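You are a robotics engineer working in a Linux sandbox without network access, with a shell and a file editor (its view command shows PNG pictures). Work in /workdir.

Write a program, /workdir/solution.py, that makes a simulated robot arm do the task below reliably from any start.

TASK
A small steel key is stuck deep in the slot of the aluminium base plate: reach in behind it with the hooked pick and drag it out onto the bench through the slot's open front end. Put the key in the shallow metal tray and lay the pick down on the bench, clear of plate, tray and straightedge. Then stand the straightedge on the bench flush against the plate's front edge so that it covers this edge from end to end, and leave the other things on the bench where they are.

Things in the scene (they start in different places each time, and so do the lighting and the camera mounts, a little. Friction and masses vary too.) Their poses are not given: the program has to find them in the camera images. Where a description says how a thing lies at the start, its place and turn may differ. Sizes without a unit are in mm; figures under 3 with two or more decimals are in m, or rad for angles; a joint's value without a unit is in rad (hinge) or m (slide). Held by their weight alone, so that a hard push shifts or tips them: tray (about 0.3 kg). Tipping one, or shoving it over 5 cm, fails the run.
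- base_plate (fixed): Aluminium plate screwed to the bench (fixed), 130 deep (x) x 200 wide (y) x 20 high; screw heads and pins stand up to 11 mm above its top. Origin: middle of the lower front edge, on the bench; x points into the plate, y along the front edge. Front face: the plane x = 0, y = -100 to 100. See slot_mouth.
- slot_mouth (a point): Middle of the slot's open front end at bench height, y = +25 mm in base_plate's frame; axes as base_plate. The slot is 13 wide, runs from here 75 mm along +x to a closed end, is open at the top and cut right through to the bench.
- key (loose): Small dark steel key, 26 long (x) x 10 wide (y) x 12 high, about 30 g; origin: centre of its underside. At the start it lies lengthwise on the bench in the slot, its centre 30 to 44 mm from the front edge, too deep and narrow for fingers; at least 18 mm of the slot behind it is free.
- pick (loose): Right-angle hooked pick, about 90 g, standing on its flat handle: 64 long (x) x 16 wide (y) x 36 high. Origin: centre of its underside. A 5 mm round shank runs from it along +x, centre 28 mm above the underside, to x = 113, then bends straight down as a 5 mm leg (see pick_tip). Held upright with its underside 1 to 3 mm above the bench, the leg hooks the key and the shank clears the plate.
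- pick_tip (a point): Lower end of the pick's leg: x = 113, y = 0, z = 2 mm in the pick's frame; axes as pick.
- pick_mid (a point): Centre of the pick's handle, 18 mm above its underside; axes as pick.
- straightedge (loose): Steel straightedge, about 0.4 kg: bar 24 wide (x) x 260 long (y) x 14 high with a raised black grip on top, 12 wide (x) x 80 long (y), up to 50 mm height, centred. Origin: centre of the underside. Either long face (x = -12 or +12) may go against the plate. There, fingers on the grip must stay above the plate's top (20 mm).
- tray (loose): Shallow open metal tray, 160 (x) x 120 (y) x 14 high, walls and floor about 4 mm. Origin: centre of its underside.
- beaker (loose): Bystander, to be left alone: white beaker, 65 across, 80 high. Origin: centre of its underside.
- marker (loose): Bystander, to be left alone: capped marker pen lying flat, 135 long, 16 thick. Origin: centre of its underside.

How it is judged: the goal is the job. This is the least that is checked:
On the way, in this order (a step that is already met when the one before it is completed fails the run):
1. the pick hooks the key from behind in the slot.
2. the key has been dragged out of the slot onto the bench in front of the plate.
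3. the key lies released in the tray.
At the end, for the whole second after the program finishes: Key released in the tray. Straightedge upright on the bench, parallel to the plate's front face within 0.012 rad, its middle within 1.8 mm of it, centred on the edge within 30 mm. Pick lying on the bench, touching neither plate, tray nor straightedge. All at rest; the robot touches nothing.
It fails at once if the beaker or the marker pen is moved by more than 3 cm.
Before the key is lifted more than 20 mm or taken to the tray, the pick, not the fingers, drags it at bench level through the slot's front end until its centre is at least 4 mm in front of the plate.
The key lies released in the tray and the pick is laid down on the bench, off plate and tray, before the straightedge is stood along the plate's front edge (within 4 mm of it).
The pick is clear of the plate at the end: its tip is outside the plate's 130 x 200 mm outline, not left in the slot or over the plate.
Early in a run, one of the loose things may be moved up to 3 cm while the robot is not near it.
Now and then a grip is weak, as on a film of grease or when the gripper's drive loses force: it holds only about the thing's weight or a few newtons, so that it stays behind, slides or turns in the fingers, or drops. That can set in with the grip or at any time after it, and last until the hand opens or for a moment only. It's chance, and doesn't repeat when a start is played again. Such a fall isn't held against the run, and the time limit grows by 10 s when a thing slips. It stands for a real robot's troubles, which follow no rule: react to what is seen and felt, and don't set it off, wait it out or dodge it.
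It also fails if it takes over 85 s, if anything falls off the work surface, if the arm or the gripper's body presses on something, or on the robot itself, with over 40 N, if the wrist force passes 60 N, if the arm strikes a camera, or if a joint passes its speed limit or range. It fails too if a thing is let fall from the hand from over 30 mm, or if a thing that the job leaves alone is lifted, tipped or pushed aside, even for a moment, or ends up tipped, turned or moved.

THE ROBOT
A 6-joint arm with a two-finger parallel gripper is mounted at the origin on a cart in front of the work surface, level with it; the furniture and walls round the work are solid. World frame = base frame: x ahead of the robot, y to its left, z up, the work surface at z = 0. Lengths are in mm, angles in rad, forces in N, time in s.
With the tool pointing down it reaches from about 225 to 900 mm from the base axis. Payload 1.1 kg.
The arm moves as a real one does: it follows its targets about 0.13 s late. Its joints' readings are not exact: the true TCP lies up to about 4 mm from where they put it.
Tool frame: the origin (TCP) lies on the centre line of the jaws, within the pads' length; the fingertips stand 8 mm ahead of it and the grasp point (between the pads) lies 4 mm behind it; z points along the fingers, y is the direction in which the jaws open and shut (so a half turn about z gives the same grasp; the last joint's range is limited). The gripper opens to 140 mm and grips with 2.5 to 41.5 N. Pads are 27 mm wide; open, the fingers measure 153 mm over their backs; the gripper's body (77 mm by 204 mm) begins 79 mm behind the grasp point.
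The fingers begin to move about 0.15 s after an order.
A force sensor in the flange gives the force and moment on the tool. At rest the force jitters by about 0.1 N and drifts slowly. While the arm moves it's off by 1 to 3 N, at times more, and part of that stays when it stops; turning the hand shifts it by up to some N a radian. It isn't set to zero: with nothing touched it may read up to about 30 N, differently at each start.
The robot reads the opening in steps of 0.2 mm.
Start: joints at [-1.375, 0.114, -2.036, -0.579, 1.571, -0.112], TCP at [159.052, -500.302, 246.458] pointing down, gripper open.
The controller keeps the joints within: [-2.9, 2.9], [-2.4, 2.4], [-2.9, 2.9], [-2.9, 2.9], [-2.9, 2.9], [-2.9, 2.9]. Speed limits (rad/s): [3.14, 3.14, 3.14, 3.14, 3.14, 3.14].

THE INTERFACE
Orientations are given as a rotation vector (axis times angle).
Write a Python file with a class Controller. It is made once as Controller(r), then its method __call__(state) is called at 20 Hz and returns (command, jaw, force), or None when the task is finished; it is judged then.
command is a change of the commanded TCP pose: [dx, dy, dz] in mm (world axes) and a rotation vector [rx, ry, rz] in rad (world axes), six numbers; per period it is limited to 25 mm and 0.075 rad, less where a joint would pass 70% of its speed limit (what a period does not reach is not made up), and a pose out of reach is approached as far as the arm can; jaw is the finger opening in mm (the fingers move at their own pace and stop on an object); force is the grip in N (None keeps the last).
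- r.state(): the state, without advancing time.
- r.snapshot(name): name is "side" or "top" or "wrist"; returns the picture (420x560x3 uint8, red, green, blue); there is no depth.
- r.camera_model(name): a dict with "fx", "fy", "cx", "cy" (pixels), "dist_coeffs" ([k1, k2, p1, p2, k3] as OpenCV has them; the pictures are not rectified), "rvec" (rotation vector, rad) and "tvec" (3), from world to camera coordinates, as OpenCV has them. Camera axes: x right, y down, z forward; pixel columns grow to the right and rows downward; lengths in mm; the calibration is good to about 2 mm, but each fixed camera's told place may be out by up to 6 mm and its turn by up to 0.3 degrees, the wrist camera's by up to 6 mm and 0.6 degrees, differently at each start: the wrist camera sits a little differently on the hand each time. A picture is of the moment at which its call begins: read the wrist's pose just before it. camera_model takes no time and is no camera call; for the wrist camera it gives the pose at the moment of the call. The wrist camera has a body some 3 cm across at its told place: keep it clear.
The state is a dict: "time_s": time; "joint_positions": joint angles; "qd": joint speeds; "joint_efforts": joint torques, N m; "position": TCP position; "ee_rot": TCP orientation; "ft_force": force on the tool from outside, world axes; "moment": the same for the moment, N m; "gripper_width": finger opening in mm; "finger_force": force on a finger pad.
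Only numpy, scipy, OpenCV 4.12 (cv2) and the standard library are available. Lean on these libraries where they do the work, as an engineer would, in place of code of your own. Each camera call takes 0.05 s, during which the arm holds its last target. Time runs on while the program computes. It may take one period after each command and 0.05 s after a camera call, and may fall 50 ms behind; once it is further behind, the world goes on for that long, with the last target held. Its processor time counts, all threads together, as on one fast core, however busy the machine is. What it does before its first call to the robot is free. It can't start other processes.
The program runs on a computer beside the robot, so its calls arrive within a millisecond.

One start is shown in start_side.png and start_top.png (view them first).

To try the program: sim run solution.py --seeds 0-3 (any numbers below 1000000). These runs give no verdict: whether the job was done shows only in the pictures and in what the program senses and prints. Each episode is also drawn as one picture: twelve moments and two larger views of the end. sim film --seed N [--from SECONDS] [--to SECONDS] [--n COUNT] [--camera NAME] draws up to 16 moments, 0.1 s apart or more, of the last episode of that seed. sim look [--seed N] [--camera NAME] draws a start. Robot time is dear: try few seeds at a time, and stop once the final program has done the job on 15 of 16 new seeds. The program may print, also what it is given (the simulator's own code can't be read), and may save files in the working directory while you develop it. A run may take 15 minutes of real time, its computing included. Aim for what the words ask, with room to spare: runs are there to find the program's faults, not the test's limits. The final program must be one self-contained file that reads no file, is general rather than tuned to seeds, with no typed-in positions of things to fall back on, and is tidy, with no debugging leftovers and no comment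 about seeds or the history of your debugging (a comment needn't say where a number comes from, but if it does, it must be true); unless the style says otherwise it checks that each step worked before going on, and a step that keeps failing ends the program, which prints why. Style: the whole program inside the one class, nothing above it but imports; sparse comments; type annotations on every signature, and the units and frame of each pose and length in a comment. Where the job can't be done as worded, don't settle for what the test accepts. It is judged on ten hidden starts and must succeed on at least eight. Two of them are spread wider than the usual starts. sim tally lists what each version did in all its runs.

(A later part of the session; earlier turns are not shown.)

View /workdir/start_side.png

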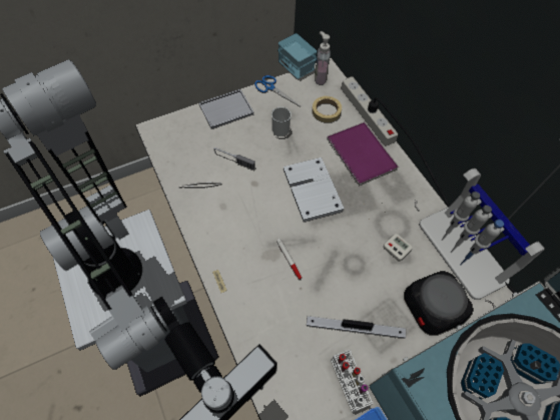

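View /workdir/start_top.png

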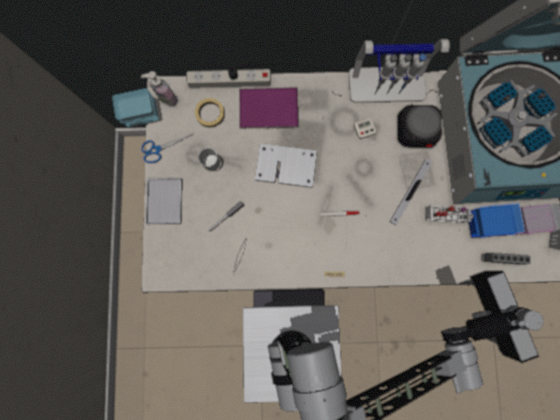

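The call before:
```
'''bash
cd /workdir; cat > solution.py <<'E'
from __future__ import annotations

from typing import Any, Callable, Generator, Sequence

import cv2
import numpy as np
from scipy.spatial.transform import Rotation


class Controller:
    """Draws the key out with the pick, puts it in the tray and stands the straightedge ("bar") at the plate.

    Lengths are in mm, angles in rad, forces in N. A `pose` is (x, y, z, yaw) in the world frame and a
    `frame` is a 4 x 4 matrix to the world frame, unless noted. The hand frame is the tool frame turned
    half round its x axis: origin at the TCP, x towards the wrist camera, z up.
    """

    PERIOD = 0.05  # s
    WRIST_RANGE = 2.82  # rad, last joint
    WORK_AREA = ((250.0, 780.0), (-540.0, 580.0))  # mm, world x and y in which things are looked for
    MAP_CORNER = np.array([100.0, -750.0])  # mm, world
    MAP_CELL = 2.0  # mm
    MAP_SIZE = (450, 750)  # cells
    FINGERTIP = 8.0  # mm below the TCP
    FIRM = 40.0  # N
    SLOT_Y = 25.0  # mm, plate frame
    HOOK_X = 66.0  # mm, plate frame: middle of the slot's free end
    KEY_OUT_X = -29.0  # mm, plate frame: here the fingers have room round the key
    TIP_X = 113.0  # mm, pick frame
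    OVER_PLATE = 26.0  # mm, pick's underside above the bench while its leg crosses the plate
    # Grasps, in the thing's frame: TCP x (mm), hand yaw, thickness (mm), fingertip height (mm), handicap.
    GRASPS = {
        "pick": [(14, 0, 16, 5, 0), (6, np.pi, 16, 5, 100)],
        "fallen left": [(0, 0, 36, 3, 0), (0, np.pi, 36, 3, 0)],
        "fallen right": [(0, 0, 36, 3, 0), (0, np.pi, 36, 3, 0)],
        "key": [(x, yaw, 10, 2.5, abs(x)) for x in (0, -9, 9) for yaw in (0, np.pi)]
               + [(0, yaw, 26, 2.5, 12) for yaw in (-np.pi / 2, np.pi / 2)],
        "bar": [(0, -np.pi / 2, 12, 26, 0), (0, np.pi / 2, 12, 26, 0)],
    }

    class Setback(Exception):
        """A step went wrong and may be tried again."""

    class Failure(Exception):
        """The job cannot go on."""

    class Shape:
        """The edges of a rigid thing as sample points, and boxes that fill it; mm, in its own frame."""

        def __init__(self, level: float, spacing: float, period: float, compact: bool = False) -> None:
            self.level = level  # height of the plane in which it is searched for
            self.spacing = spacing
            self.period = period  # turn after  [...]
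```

        straight, diagonal = (gx ** 2 - gy ** 2).mean(2) * gain, 2 * (gx * gy).mean(2) * gain
        gx, gy = gx.mean(2), gy.mean(2)
        responses = {}
        for k, angle in enumerate(np.arange(24) * np.pi / 12):
            match = cv2.addWeighted(straight, np.cos(2 * angle), diagonal, np.sin(2 * angle), 0)
            rising = cv2.addWeighted(gx, np.cos(angle), gy, np.sin(angle), 0) > 0
            responses[k, False], responses[k, True] = match, np.where(rising, match, -0.3 * np.abs(match))

        best = np.full((2 * nx + 1, 2 * ny + 1), -1.0, np.float32)
        best_yaw = np.zeros(best.shape)
        for yaw in yaws:
            frame = self.frame(np.r_[centre, yaw])
            points, tangents, dark, weight = shape.seen_from(view.eye(frame))
            rays = np.stack([points, points + 0.1 * tangents]) @ frame[:3, :3].T + frame[:3, 3] - eye
            ends = (eye + rays * (level - eye[2]) / rays[..., 2:])[..., :2]
            along = ends[1] - ends[0]
            facing = np.rint(np.arctan2(-along[:, 0], along[:, 1]) * 12 / np.pi).astype(int) % 24
            offsets = np.clip(np.rint((ends[0] - centre[:2]) / cell).astype(int) + margin, 0, 2 * margin)
            score = np.zeros_like(best)
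            for (i, j), k, d, w in zip(offsets.tolist(), facing.tolist(), dark.tolist(), (weight / weight.sum()).tolist()):
                cv2.scaleAdd(responses[k, d][i:i + 2 * nx + 1, j:j + 2 * ny + 1], w, score, score)
            best_yaw[score > best] = yaw
            best = np.maximum(best, score)
        peaks = np.argwhere(best == cv2.dilate(best, np.ones((5, 5))))
        peaks = peaks[np.argsort(-best[tuple(peaks.T)])[:5]]
        return [(np.array([xs[i + margin], ys[j + margin], centre[2], best_yaw[i, j]]), float(best[i, j]))
                for i, j in peaks]

    def refit(self, view: View, name: str, pose: np.ndarray, spread: Sequence[float] = (2, 2, 0.01, 0.02),
              reach: float = 7) -> tuple[np.ndarray, float]:
        return self.fit(view, self.shapes[name], self.frame, pose, spread, reach)

    def fit(self, view: View, shape: Shape, place: Callable[[np.ndarray], np.ndarray], start: np.ndarray,
            spread: Sequence[float], reach: float) -> tuple[np.ndarray, float]:
        """Fit the frame `place(values)` of a shape to edges within `reach` pixels; also the share of edges found."""
        values, spread = np.array(start, float), np.array(spread, float)
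        for width in (reach, 2.5, 1.5):
            frame = place(values)
            points, tangents, dark, weight = shape.seen_from(view.eye(frame))
            pixels = view.project(points, frame)
            free = view.sample(view.free, pixels[None])[0] > 0.99
            share = weight[free].sum() / weight.sum()
            if share < 0.25:
                return values, 0.0
            points, tangents, dark, weight, pixels = (a[free] for a in (points, tangents, dark, weight, pixels))
            along = view.project(points + 0.1 * tangents, frame) - pixels
            along /= np.linalg.norm(along, axis=1, keepdims=True) + 1e-9
            out = np.c_[-along[:, 1], along[:, 0]]
            slope = np.stack([((view.project(points, place(values + 0.01 * d)) - pixels) * out).sum(1) * 100
                              for d in np.diag(spread)], 1)
            offsets, peaks, strength = self.edge_profiles(view, pixels, along, dark, width)

            index, change = np.arange(len(points)), np.zeros(len(values))
            if width > 2.5:
                scale = min(1.0, 0.5 * width / np.sqrt((slope ** 2).sum(1).mean()))
                for blur in np.maximum(width / np.array([4, 7, 12]), 0.7):
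                    bell = np.exp(-0.5 * ((offsets[:, None] - offsets) / blur) ** 2)
                    near = (strength[:, None] * bell).max(2)
                    trials = np.vstack([change, change + scale * self.rng.normal(size=(400, len(values)))])
                    columns = np.clip(np.rint(2 * (trials @ slope.T - offsets[0])), 0, len(offsets) - 1).astype(int)
                    change = trials[np.argmax(near[index, columns] @ weight)]
                    scale *= 0.4
            for window in (1.5, 1.0, 0.7) if width > 1.5 else (0.7, 0.7):
                pull = strength * np.exp(-0.5 * ((peaks - (slope @ change)[:, None]) / window) ** 2)
                nearest = pull.argmax(1)
                trust = weight * pull[index, nearest]
                change = np.linalg.solve(slope.T * trust @ slope + np.eye(len(values)),
                                         slope.T * trust @ peaks[index, nearest] - (values - start) / spread)
            values = values + change * spread
        support = trust.sum() / weight.sum()
        if shape.compact:
            sides = [tangents @ axis > 0.7 for axis in ((1, 0, 0), (-1, 0, 0), (0, 1, 0), (0, -1, 0))]
            support = (support + min(trust[side].sum() / (weight[side].sum() + 1e-9) for side in sides)) / 2
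        return values, float(support * share ** 0.3)

    @staticmethod
    def edge_profiles(view: View, pixels: np.ndarray, along: np.ndarray, dark: np.ndarray,
                      width: float) -> tuple[np.ndarray, np.ndarray, np.ndarray]:
        """Across each edge point: the offsets sampled, the exact offsets of edges (pixels), and their strength."""
        offsets = np.arange(-2 * round(width) - 6, 2 * round(width) + 7) / 2
        line = pixels[:, None] + offsets[:, None] * np.c_[-along[:, 1], along[:, 0]][:, None]
        colour = sum(view.sample(view.image, line + k * along[:, None]) for k in (-1, 0, 1)) / 3
        change = (colour[:, 2:] - colour[:, :-2]) / (colour.mean((1, 2), keepdims=True) + 15)
        contrast = np.where(dark[:, None], np.maximum(change.mean(2), 0), np.sqrt((change ** 2).mean(2)))
        contrast *= view.sample(view.free, line[:, 1:-1]) > 0.99
        ahead, behind = np.roll(contrast, -1, 1), np.roll(contrast, 1, 1)
        crest = (contrast > behind) & (contrast >= ahead)
        crest[:, [0, -1]] = False
        peaks = offsets[1:-1] + crest * 0.25 * (ahead - behind) / np.maximum(2 * contrast - ahead - behind, 1e-9)
        return offsets[1:-1], peaks, crest * contrast ** 2 / (contrast ** 2 + 0.03 ** 2)

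    def build_shapes(self) -> dict[str, Shape]:
        """The things' models; mm, each in its own frame. The marker's origin is under its cap."""
        plate = self.Shape(20, 10, 2 * np.pi)
        plate.prism([(0, -100), (130, -100), (130, 100), (0, 100), (0, 31.5), (75, 31.5), (75, 18.5), (0, 18.5)], 0, 20)
        for low, high in (((0, -100), (130, 18.5)), ((0, 31.5), (130, 100)), ((75, 0), (130, 50))):
            plate.solid((*low, 0), (*high, 20))
        for side in (-1, 1):
            plate.solid((110, 55 * side - 3, 20), (116, 55 * side + 3, 31))
            for x in (18, 113):
                plate.spot((x, 85 * side, 23), 6.5, 8, 1.0)
                plate.spot((x, 85 * side, 23), 3.0, 6, 1.0)

        pick = self.Shape(30, 5, 2 * np.pi)
        pick.box((-32, -8, 0), (32, 8, 36), 3.5, True)
        pick.box((30, -5, 23), (40, 5, 33), 0.01, False, 0.5)
        pick.box((38, -2.5, 25.5), (115.5, 2.5, 30.5), 2.49, False, 0.7)
        pick.box((110.5, -2.5, 2), (115.5, 2.5, 28), 2.49, False, 0.7)
        shapes = {"plate": plate, "pick": pick}
        for name, side in (("fallen left", 1), ("fallen right", -1)):
            shapes[name] = fallen = self.Shape(12, 5, 2 * np.pi)
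            fallen.box((-32, -18, 0), (32, 18, 16), 3.5, True)
            fallen.box((38, 10 * side - 2.5, 5.5), (115.5, 10 * side + 2.5, 10.5), 2.49, False, 0.7)
            fallen.box((110.5, -3 * side - 13, 5.5), (115.5, -3 * side + 13, 10.5), 2.49, False, 0.7)

        shapes["bar"] = bar = self.Shape(25, 10, np.pi)
        bar.box((-12, -130, 0), (12, 130, 14))
        bar.box((-6, -40, 11), (6, 40, 50), 3, True, 2)
        for y in (-115, 115):
            bar.spot((0, y, 14.3), 4, 8, 1.5)

        shapes["tray"] = tray = self.Shape(14, 10, np.pi)
        tray.prism([(-80, -60), (80, -60), (80, 60), (-80, 60)], 0, 14)
        tray.prism([(-76, -56), (-76, 56), (76, 56), (76, -56)], 4, 14)
        tray.solid((-80, -60, 0), (80, 60, 4))
        for low, high in (((-80, -60), (-76, 60)), ((76, -60), (80, 60)), ((-80, -60), (80, -56)), ((-80, 56), (80, 60))):
            tray.solid((*low, 0), (*high, 14))

        shapes["key"] = key = self.Shape(10, 2.5, np.pi, compact=True)
        key.box((-13, -5, 0), (13, 5, 12), 1, True)

        shapes["beaker"] = beaker = self.Shape(60, 10, 0)
        beaker.prism([(32.5 * np.cos(a), 32.5 * np.sin(a)) for a in np.arange(20) * np.pi / 10], 0, 80)
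        for x, y in ((31, 9), (22.5, 22.5), (9, 31)):
            beaker.solid((-x, -y, 0), (x, y, 80))

        shapes["marker"] = marker = self.Shape(8, 6, 2 * np.pi)
        marker.box((-111, -7, 1), (-22, 7, 15), 6.99, False, 0.7)
        marker.box((-24, -8, 0), (24, 8, 16), 2, True)
        return shapes

    # ---- Geometry ----

    @staticmethod
    def frame(pose: Sequence[float]) -> np.ndarray:
        x, y, z, yaw = pose
        c, s = np.cos(yaw), np.sin(yaw)
        return np.array([[c, -s, 0, x], [s, c, 0, y], [0, 0, 1, z], [0, 0, 0, 1]])

    @staticmethod
    def pose_of(frame: np.ndarray) -> np.ndarray:
        return np.r_[frame[:3, 3], np.arctan2(frame[1, 0], frame[0, 0])]

    @staticmethod
    def rigid(shift: Sequence[float], turn: Sequence[float]) -> np.ndarray:
        """Frame from a shift in mm and a rotation vector."""
        frame = np.eye(4)
        frame[:3, :3], frame[:3, 3] = Rotation.from_rotvec(np.array(turn, float)).as_matrix(), shift
        return frame

    def told_camera(self, model: dict) -> np.ndarray:
        return np.linalg.inv(self.rigid(model["tvec"], model["rvec"]))

    def compose(self, base: np.ndarray, local: Sequence[float]) -> np.ndarray:
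        """World pose of a pose given in the frame of `base`."""
        return np.r_[(self.frame(base) @ np.r_[local[:3], 1])[:3], base[3] + local[3]]

    def relative(self, base: np.ndarray, pose: np.ndarray) -> np.ndarray:
        """A world pose in the frame of `base`."""
        return self.pose_of(np.linalg.solve(self.frame(base), self.frame(pose)))

    @staticmethod
    def wrap(angle: np.ndarray | float, period: float = 2 * np.pi) -> np.ndarray | float:
        return (angle + period / 2) % period - period / 2
E
sed -i 's/, 0, wrist=True))/, 0))/; s/, wrist: bool = False) -> np.ndarray:/) -> np.ndarray:/' solution.py
cat > dbg_tail.py <<'E'

import pickle,time,os
_B=Controller
class Controller(_B):
    def __init__(s,r):
        s.shots=[];s.log=[];s.ev=[]; super().__init__(r); s.id='%d'%(abs(r.camera_model('top')['tvec'].sum())*1000)
    def P(s,*a): s.ev.append(f"{s.state['time_s']:5.1f} "+' '.join(str(np.round(x,3).tolist()) if isinstance(x,(np.ndarray,float,np.floating)) else str(x) for x in a))
    def dump(s):
        pickle.dump((s.shots,s.log,s.ev),open(f'/workdir/d/run_{s.id}.pkl','wb')); print('ID',s.id)
    def __call__(s,st):
        s.log.append((st,s.at.copy(),s.holding,s.jaw))
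        try: c=super().__call__(st)
        except Exception:
            s.dump(); raise
        if c is None: s.dump()
        elif len(s.log)%20==0: open(f'/workdir/d/ev_{s.id}.txt','w').write('\n'.join(s.ev))
        if c is None: open(f'/workdir/d/ev_{s.id}.txt','w').write('\n'.join(s.ev))
        return c
    def keep(s,v,k):
        v.n=len(s.shots); s.shots.append(dict(k=k,t=s.state['time_s'],im=v.image.astype(np.uint8),cam=v.camera,free=v.free>0,marks=[],hand=s.hand(),held=s.held.copy(),w=s.state['gripper_width'],f=v.focal,c=v.centre,k1=v.k1)); return v
    def look(s): return s.keep(super().look(),'w')
    def look_down(s): return s.keep(super().look_down(),'t')
    inf=False
    def find(s,v,name,*a,**k):
        s.inf=True; r=super().find(v,name,*a,**k); s.inf=False
        s.P('find',v.n,name,r[0][0],r[0][1],'/',r[1][1] if len(r)>1 else 0); s.shots[v.n]['marks'].append((name,s.frame(r[0][0]),r[0][1])); return r
    def fit(s,v,shape,place,start,spread,reach):
        r=super().fit(v,shape,place,start,spread,reach)
        if not s.inf:
            name=[n for n,x in s.shapes.items() if x is shape]
            if name: s.shots[v.n]['marks'].append((name[0],place(r[0]),r[1])); s.P('fit',v.n,name[0],r[0],r[1])
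            elif reach==6: s.P('cal',r[0],r[1])
        return r
    def touch(s,d,dist,slow_after,limit=4.):
        a=s.state['position'].copy(); r=yield from super().touch(d,dist,slow_after,limit)
        s.P('touch',s.holding,r,'moved',float((s.state['position']-a)@np.array(d)),'lift',float(s.lift()) if s.holding else '', 'z',float(s.state['position'][2])); return r
    def plan(s,g,l):
        r=super().plan(g,l); s.P('plan',s.holding,r[0][0],r[0][15],r[0][-1],r[1]); return r
    def grasp(s,n):
        yield from super().grasp(n); s.P('held',n,s.pose_of(s.held),s.held_width,s.state['finger_force'])
E
cat > go.sh <<'E'
#!/bin/bash
cd /workdir; cat solution.py dbg_tail.py $2 > dbg.py; sim run dbg.py --seeds $1 | tee d/out.txt
awk '/^seed [0-9]+:/{s=$2; sub(":","",s)} /^ *ID /{print s,$2}' d/out.txt | while read s i; do mv d/run_$i.pkl d/r$s.pkl; mv d/ev_$i.txt d/r$s.txt; done
E
chmod +x go.sh
cat > show.py <<'E'
import sys,pickle,cv2,numpy as np
from solution import Controller as C
c=C.__new__(C); SH=c.build_shapes()
S,L,E=pickle.load(open(f'd/r{sys.argv[1]}.pkl','rb')); idx=[int(a) for a in sys.argv[2:]] or range(len(S)); ims=[]
for i in idx:
    s=S[i]; v=C.View(s['im'],dict(fx=s['f'][0],fy=s['f'][1],cx=s['c'][0],cy=s['c'][1],dist_coeffs=[s['k1'],0]),s['cam']); k=2 if len(idx)<5 else 1
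    o=cv2.resize(cv2.convertScaleAbs(s['im'][...,::-1],alpha=1.3),None,fx=k,fy=k)
    for j,(n,F,q) in enumerate(s['marks']):
        col=[(0,0,255),(0,160,0),(255,0,0),(255,0,255)][j%4]
        for p in v.project(SH[n].seen_from(v.eye(F))[0],F): cv2.circle(o,tuple(np.rint((p+.5)*k-.5).astype(int)),1,col,-1)
        cv2.putText(o,f'{n} {q:.2f}',(5,45+20*j),0,.6,col,2)
    cv2.putText(o,f"#{i} {s['t']:.1f}s",(5,20),0,.7,(0,255,255),2); ims.append(o)
w=2 if len(idx)<5 else 3 if len(idx)<10 else 5
ims+=[o*0]*(-len(ims)%w); cv2.imwrite('m.png',np.vstack([np.hstack(ims[i:i+w]) for i in range(0,len(ims),w)]))
E
cat > t_top2.py <<'E'
import pickle,cv2,numpy as np,time,sys
from solution import Controller as C
S=pickle.load(open('d/probe.pkl','rb'))[0]
class Rb:
    def state(s): return S[0][1]
    def camera_model(s,n): return S[0 if n=='top' else 2][2]
    def snapshot(s,n): return s.im
r=Rb(); ims=[]
for s in range(48):
    im=cv2.imread(f'looks/top_{s}.png'); r.im=im[...,::-1]; c=C(r); t=time.process_time(); c.survey(); t=time.process_time()-t; v=c.look_down()
    o=cv2.resize(im,None,fx=1.5,fy=1.5)
    for (n,p),col in zip(c.poses.items(),((255,255,0),(0,0,255),(255,0,0),(0,200,255),(255,0,255),(0,200,0))):
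        F=c.frame(p)
        for q in v.project(c.shapes[n].seen_from(v.eye(F))[0],F): o[int(q[1]*1.5+.75),int(q[0]*1.5+.75):int(q[0]*1.5+2.75)]=col
    for k,p in enumerate(c.rivals['pick']): cv2.putText(o,str(k+2),tuple((v.project(np.zeros((1,3)),c.frame(p))[0]*1.5).astype(int)),0,.5,(0,128,0),1)
    print(s,round(t,1),{k:round(x,2) for k,x in c.top_scores.items()},c.poses['plate'].round(2)); o=o[140:440,190:700].copy(); cv2.putText(o,str(s),(5,20),0,.7,(0,0,0),2); ims.append(o)
for k in (0,1): cv2.imwrite(f'm{k}.png',np.vstack([np.hstack(ims[i:i+4]) for i in range(24*k,24*k+24,4)]))
E
OMP_NUM_THREADS=1 python3 t_top2.py
```

View /workdir/m0.png

View /workdir/m1.png

```text
0 1.6 {'marker': 0.44, 'plate': 0.56, 'bar': 0.45, 'tray': 0.46, 'beaker': 0.47, 'pick': 0.41} [ 5.7953e+02 -8.2640e+01 -0.0000e+00 -2.0000e-01]
1 1.6 {'marker': 0.44, 'plate': 0.49, 'bar': 0.53, 'tray': 0.45, 'beaker': 0.47, 'pick': 0.4} [ 6.347e+02 -1.084e+01 -0.000e+00  2.000e-01]
2 1.5 {'marker': 0.55, 'plate': 0.36, 'bar': 0.4, 'tray': 0.44, 'beaker': 0.35, 'pick': 0.51} [ 6.1272e+02  1.1540e+01 -0.0000e+00 -1.3000e-01]
3 1.6 {'marker': 0.46, 'plate': 0.45, 'bar': 0.45, 'tray': 0.4, 'beaker': 0.36, 'pick': 0.5} [ 6.2515e+02 -1.1780e+01 -0.0000e+00  5.0000e-02]
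4 1.5 {'marker': 0.51, 'plate': 0.42, 'bar': 0.53, 'tray': 0.52, 'beaker': 0.57, 'pick': 0.48} [ 6.2259e+02  9.5100e+00 -0.0000e+00 -1.4000e-01]
5 1.5 {'marker': 0.47, 'plate': 0.33, 'bar': 0.35, 'tray': 0.39, 'beaker': 0.36, 'pick': 0.49} [ 5.6572e+02 -6.9790e+01 -0.0000e+00 -7.0000e-02]
6 1.5 {'marker': 0.49, 'plate': 0.26, 'bar': 0.37, 'tray': 0.46, 'beaker': 0.33, 'pick': 0.41} [ 5.4489e+02  6.1990e+01 -0.0000e+00 -5.0000e-02]
7 1.5 {'marker': 0.47, 'plate': 0.5, 'bar': 0.49, 'tray': 0.43, 'beaker': 0.59, 'pick': 0.57} [ 6.0686e+02  1.0622e+02  0.0000e+00 -9.0000e-02]
8 1.5 {'marker': 0.5, 'plate': 0.36, 'bar': 0.41, 'tray': 0.51, 'beaker': 0.47, 'pick': 0.56} [ 5.9911e+02  1.4006e+02 -0.0000e+00  1.4000e-01]
9 1.5 {'marker': 0.54, 'plate': 0.35, 'bar': 0.43, 'tray': 0.46, 'beaker': 0.32, 'pick': 0.43} [ 5.984e+02 -3.900e-01 -0.000e+00  1.000e-01]
10 1.6 {'marker': 0.44, 'plate': 0.4, 'bar': 0.4, 'tray': 0.38, 'beaker': 0.34, 'pick': 0.53} [ 6.4631e+02 -2.6710e+01 -0.0000e+00 -1.1000e-01]
11 1.6 {'marker': 0.54, 'plate': 0.49, 'bar': 0.45, 'tray': 0.48, 'beaker': 0.45, 'pick': 0.52} [ 5.8493e+02 -1.1220e+01 -0.0000e+00 -1.9000e-01]
12 1.6 {'marker': 0.49, 'plate': 0.31, 'bar': 0.38, 'tray': 0.37, 'beaker': 0.39, 'pick': 0.6} [ 5.6e+02  7.9e-01 -0.0e+00 -1.6e-01]
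13 1.6 {'marker': 0.52, 'plate': 0.54, 'bar': 0.42, 'tray': 0.45, 'beaker': 0.48, 'pick': 0.6} [ 5.9857e+02  1.6601e+02 -0.0000e+00 -7.0000e-02]
14 1.6 {'marker': 0.49, 'plate': 0.48, 'bar': 0.44, 'tray': 0.4, 'beaker': 0.41, 'pick': 0.53} [ 5.9224e+02 -4.8210e+01 -0.0000e+00  1.7000e-01]
15 1.6 {'marker': 0.49, 'plate': 0.35, 'bar': 0.39, 'tray': 0.39, 'beaker': 0.46, 'pick': 0.49} [ 5.9132e+02  1.2500e+02 -0.0000e+00 -1.7000e-01]
16 1.6 {'marker': 0.56, 'plate': 0.35, 'bar': 0.36, 'tray': 0.45, 'beaker': 0.32, 'pick': 0.52} [ 6.0807e+02 -4.6610e+01 -0.0000e+00 -5.0000e-02]
17 1.5 {'marker': 0.46, 'plate': 0.59, 'bar': 0.42, 'tray': 0.43, 'beaker': 0.5, 'pick': 0.53} [ 6.5021e+02 -2.3490e+01  0.0000e+00 -3.0000e-02]
18 1.6 {'marker': 0.49, 'plate': 0.3, 'bar': 0.37, 'tray': 0.47, 'beaker': 0.42, 'pick': 0.55} [ 5.720e+02 -1.613e+01 -0.000e+00 -1.500e-01]
19 1.6 {'marker': 0.43, 'plate': 0.33, 'bar': 0.37, 'tray': 0.36, 'beaker': 0.34, 'pick': 0.53} [ 6.061e+02  9.263e+01 -0.000e+00 -1.400e-01]
20 1.5 {'plate': 0.53, 'bar': 0.36, 'tray': 0.35, 'beaker': 0.35, 'pick': 0.4} [ 6.1125e+02  5.6930e+01 -0.0000e+00  4.0000e-02]
21 1.6 {'marker': 0.48, 'plate': 0.34, 'bar': 0.37, 'tray': 0.42, 'beaker': 0.34, 'pick': 0.4} [ 5.5714e+02  5.5790e+01 -0.0000e+00 -1.8000e-01]
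22 1.6 {'marker': 0.46, 'plate': 0.39, 'bar': 0.37, 'tray': 0.44, 'beaker': 0.42, 'pick': 0.49} [ 6.0307e+02 -2.0910e+01 -0.0000e+00  4.0000e-02]
23 1.5 {'marker': 0.48, 'plate': 0.43, 'bar': 0.41, 'tray': 0.46, 'beaker': 0.35, 'pick': 0.51} [ 6.2557e+02 -3.5660e+01 -0.0000e+00 -1.8000e-01]
24 1.5 {'marker': 0.52, 'plate': 0.37, 'bar': 0.31, 'tray': 0.47, 'beaker': 0.45, 'pick': 0.52} [ 6.2498e+02  3.1780e+01 -0.0000e+00  1.0000e-02]
25 1.5 {'marker': 0.6, 'plate': 0.33, 'bar': 0.37, 'tray': 0.44, 'beaker': 0.34, 'pick': 0.36} [ 5.6525e+02  2.2440e+01 -0.0000e+00 -7.0000e-02]
26 1.5 {'marker': 0.46, 'plate': 0.41, 'bar': 0.44, 'tray': 0.4, 'beaker': 0.38, 'pick': 0.55} [ 5.8946e+02 -4.5650e+01 -0.0000e+00  9.0000e-02]
27 1.5 {'marker': 0.45, 'plate': 0.35, 'bar': 0.33, 'tray': 0.45, 'beaker': 0.41, 'pick': 0.5} [ 5.958e+02  4.974e+01 -0.000e+00 -9.000e-02]
28 1.6 {'marker': 0.49, 'plate': 0.56, 'bar': 0.49, 'tray': 0.45, 'beaker': 0.49, 'pick': 0.37} [ 6.3769e+02  7.9680e+01 -0.0000e+00 -1.6000e-01]
29 1.5 {'marker': 0.51, 'plate': 0.43, 'bar': 0.39, 'tray': 0.42, 'beaker': 0.39, 'pick': 0.53} [ 5.8943e+02 -1.0240e+01 -0.0000e+00 -9.0000e-02]
30 1.5 {'marker': 0.45, 'plate': 0.42, 'bar': 0.41, 'tray': 0.36, 'beaker': 0.31, 'pick': 0.38} [ 6.2827e+02  6.3600e+01 -0.0000e+00  2.0000e-02]
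31 1.6 {'marker': 0.51, 'plate': 0.46, 'bar': 0.47, 'tray': 0.47, 'beaker': 0.34, 'pick': 0.38} [ 6.3404e+02 -9.2380e+01 -0.0000e+00 -1.0000e-02]
32 1.5 {'marker': 0.43, 'plate': 0.3, 'bar': 0.38, 'tray': 0.45, 'beaker': 0.4, 'pick': 0.56} [ 5.4717e+02 -4.9170e+01 -0.0000e+00 -7.0000e-02]
33 1.5 {'marker': 0.44, 'plate': 0.4, 'bar': 0.39, 'tray': 0.5, 'beaker': 0.46, 'pick': 0.48} [ 5.5338e+02  1.2080e+01 -0.0000e+00 -8.0000e-02]
34 1.5 {'marker': 0.49, 'plate': 0.5, 'bar': 0.4, 'tray': 0.45, 'beaker': 0.42, 'pick': 0.52} [ 5.8186e+02  1.6690e+01 -0.0000e+00  1.0000e-01]
35 1.5 {'plate': 0.4, 'bar': 0.51, 'tray': 0.39, 'beaker': 0.38, 'pick': 0.41} [ 5.4898e+02  3.2220e+01 -0.0000e+00  1.7000e-01]
36 1.7 {'marker': 0.47, 'plate': 0.39, 'bar': 0.43, 'tray': 0.47, 'beaker': 0.39, 'pick': 0.47} [ 5.7264e+02  1.8160e+01 -0.0000e+00 -3.0000e-02]
37 1.8 {'marker': 0.47, 'plate': 0.4, 'bar': 0.49, 'tray': 0.48, 'beaker': 0.43, 'pick': 0.6} [ 6.1613e+02 -5.6880e+01 -0.0000e+00  7.0000e-02]
38 1.6 {'marker': 0.49, 'plate': 0.44, 'bar': 0.41, 'tray': 0.48, 'beaker': 0.45, 'pick': 0.48} [ 5.9077e+02 -9.2430e+01 -0.0000e+00  6.0000e-02]
39 1.7 {'marker': 0.39, 'plate': 0.42, 'bar': 0.4, 'tray': 0.36, 'beaker': 0.38, 'pick': 0.48} [ 5.8644e+02  2.8570e+01 -0.0000e+00 -5.0000e-02]
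40 1.6 {'marker': 0.56, 'plate': 0.52, 'bar': 0.44, 'tray': 0.44, 'beaker': 0.43, 'pick': 0.52} [ 5.8301e+02 -3.3930e+01 -0.0000e+00 -2.0000e-01]
41 1.5 {'marker': 0.48, 'plate': 0.44, 'bar': 0.43, 'tray': 0.43, 'beaker': 0.39, 'pick': 0.55} [ 6.2056e+02  3.8390e+01 -0.0000e+00  1.3000e-01]
42 1.5 {'marker': 0.53, 'plate': 0.35, 'bar': 0.4, 'tray': 0.52, 'beaker': 0.34, 'pick': 0.46} [ 5.6501e+02  3.3190e+01 -0.0000e+00  5.0000e-02]
43 1.5 {'marker': 0.49, 'plate': 0.52, 'bar': 0.44, 'tray': 0.47, 'beaker': 0.46, 'pick': 0.49} [ 5.9394e+02 -9.6330e+01 -0.0000e+00  1.6000e-01]
44 1.6 {'marker': 0.57, 'plate': 0.48, 'bar': 0.38, 'tray': 0.46, 'beaker': 0.36, 'pick': 0.4} [ 5.9844e+02 -5.3990e+01 -0.0000e+00  2.0000e-01]
45 1.6 {'marker': 0.64, 'plate': 0.32, 'bar': 0.45, 'tray': 0.42, 'beaker': 0.43, 'pick': 0.55} [ 5.9929e+02  1.2009e+02 -0.0000e+00  1.4000e-01]
46 1.5 {'marker': 0.48, 'plate': 0.51, 'bar': 0.39, 'tray': 0.45, 'beaker': 0.4, 'pick': 0.45} [ 6.4295e+02  2.5520e+01 -0.0000e+00  7.0000e-02]
47 1.6 {'marker': 0.52, 'plate': 0.56, 'bar': 0.36, 'tray': 0.42, 'beaker': 0.45, 'pick': 0.48} [ 6.2752e+02 -7.2700e+01  0.0000e+00 -1.2000e-01]
```

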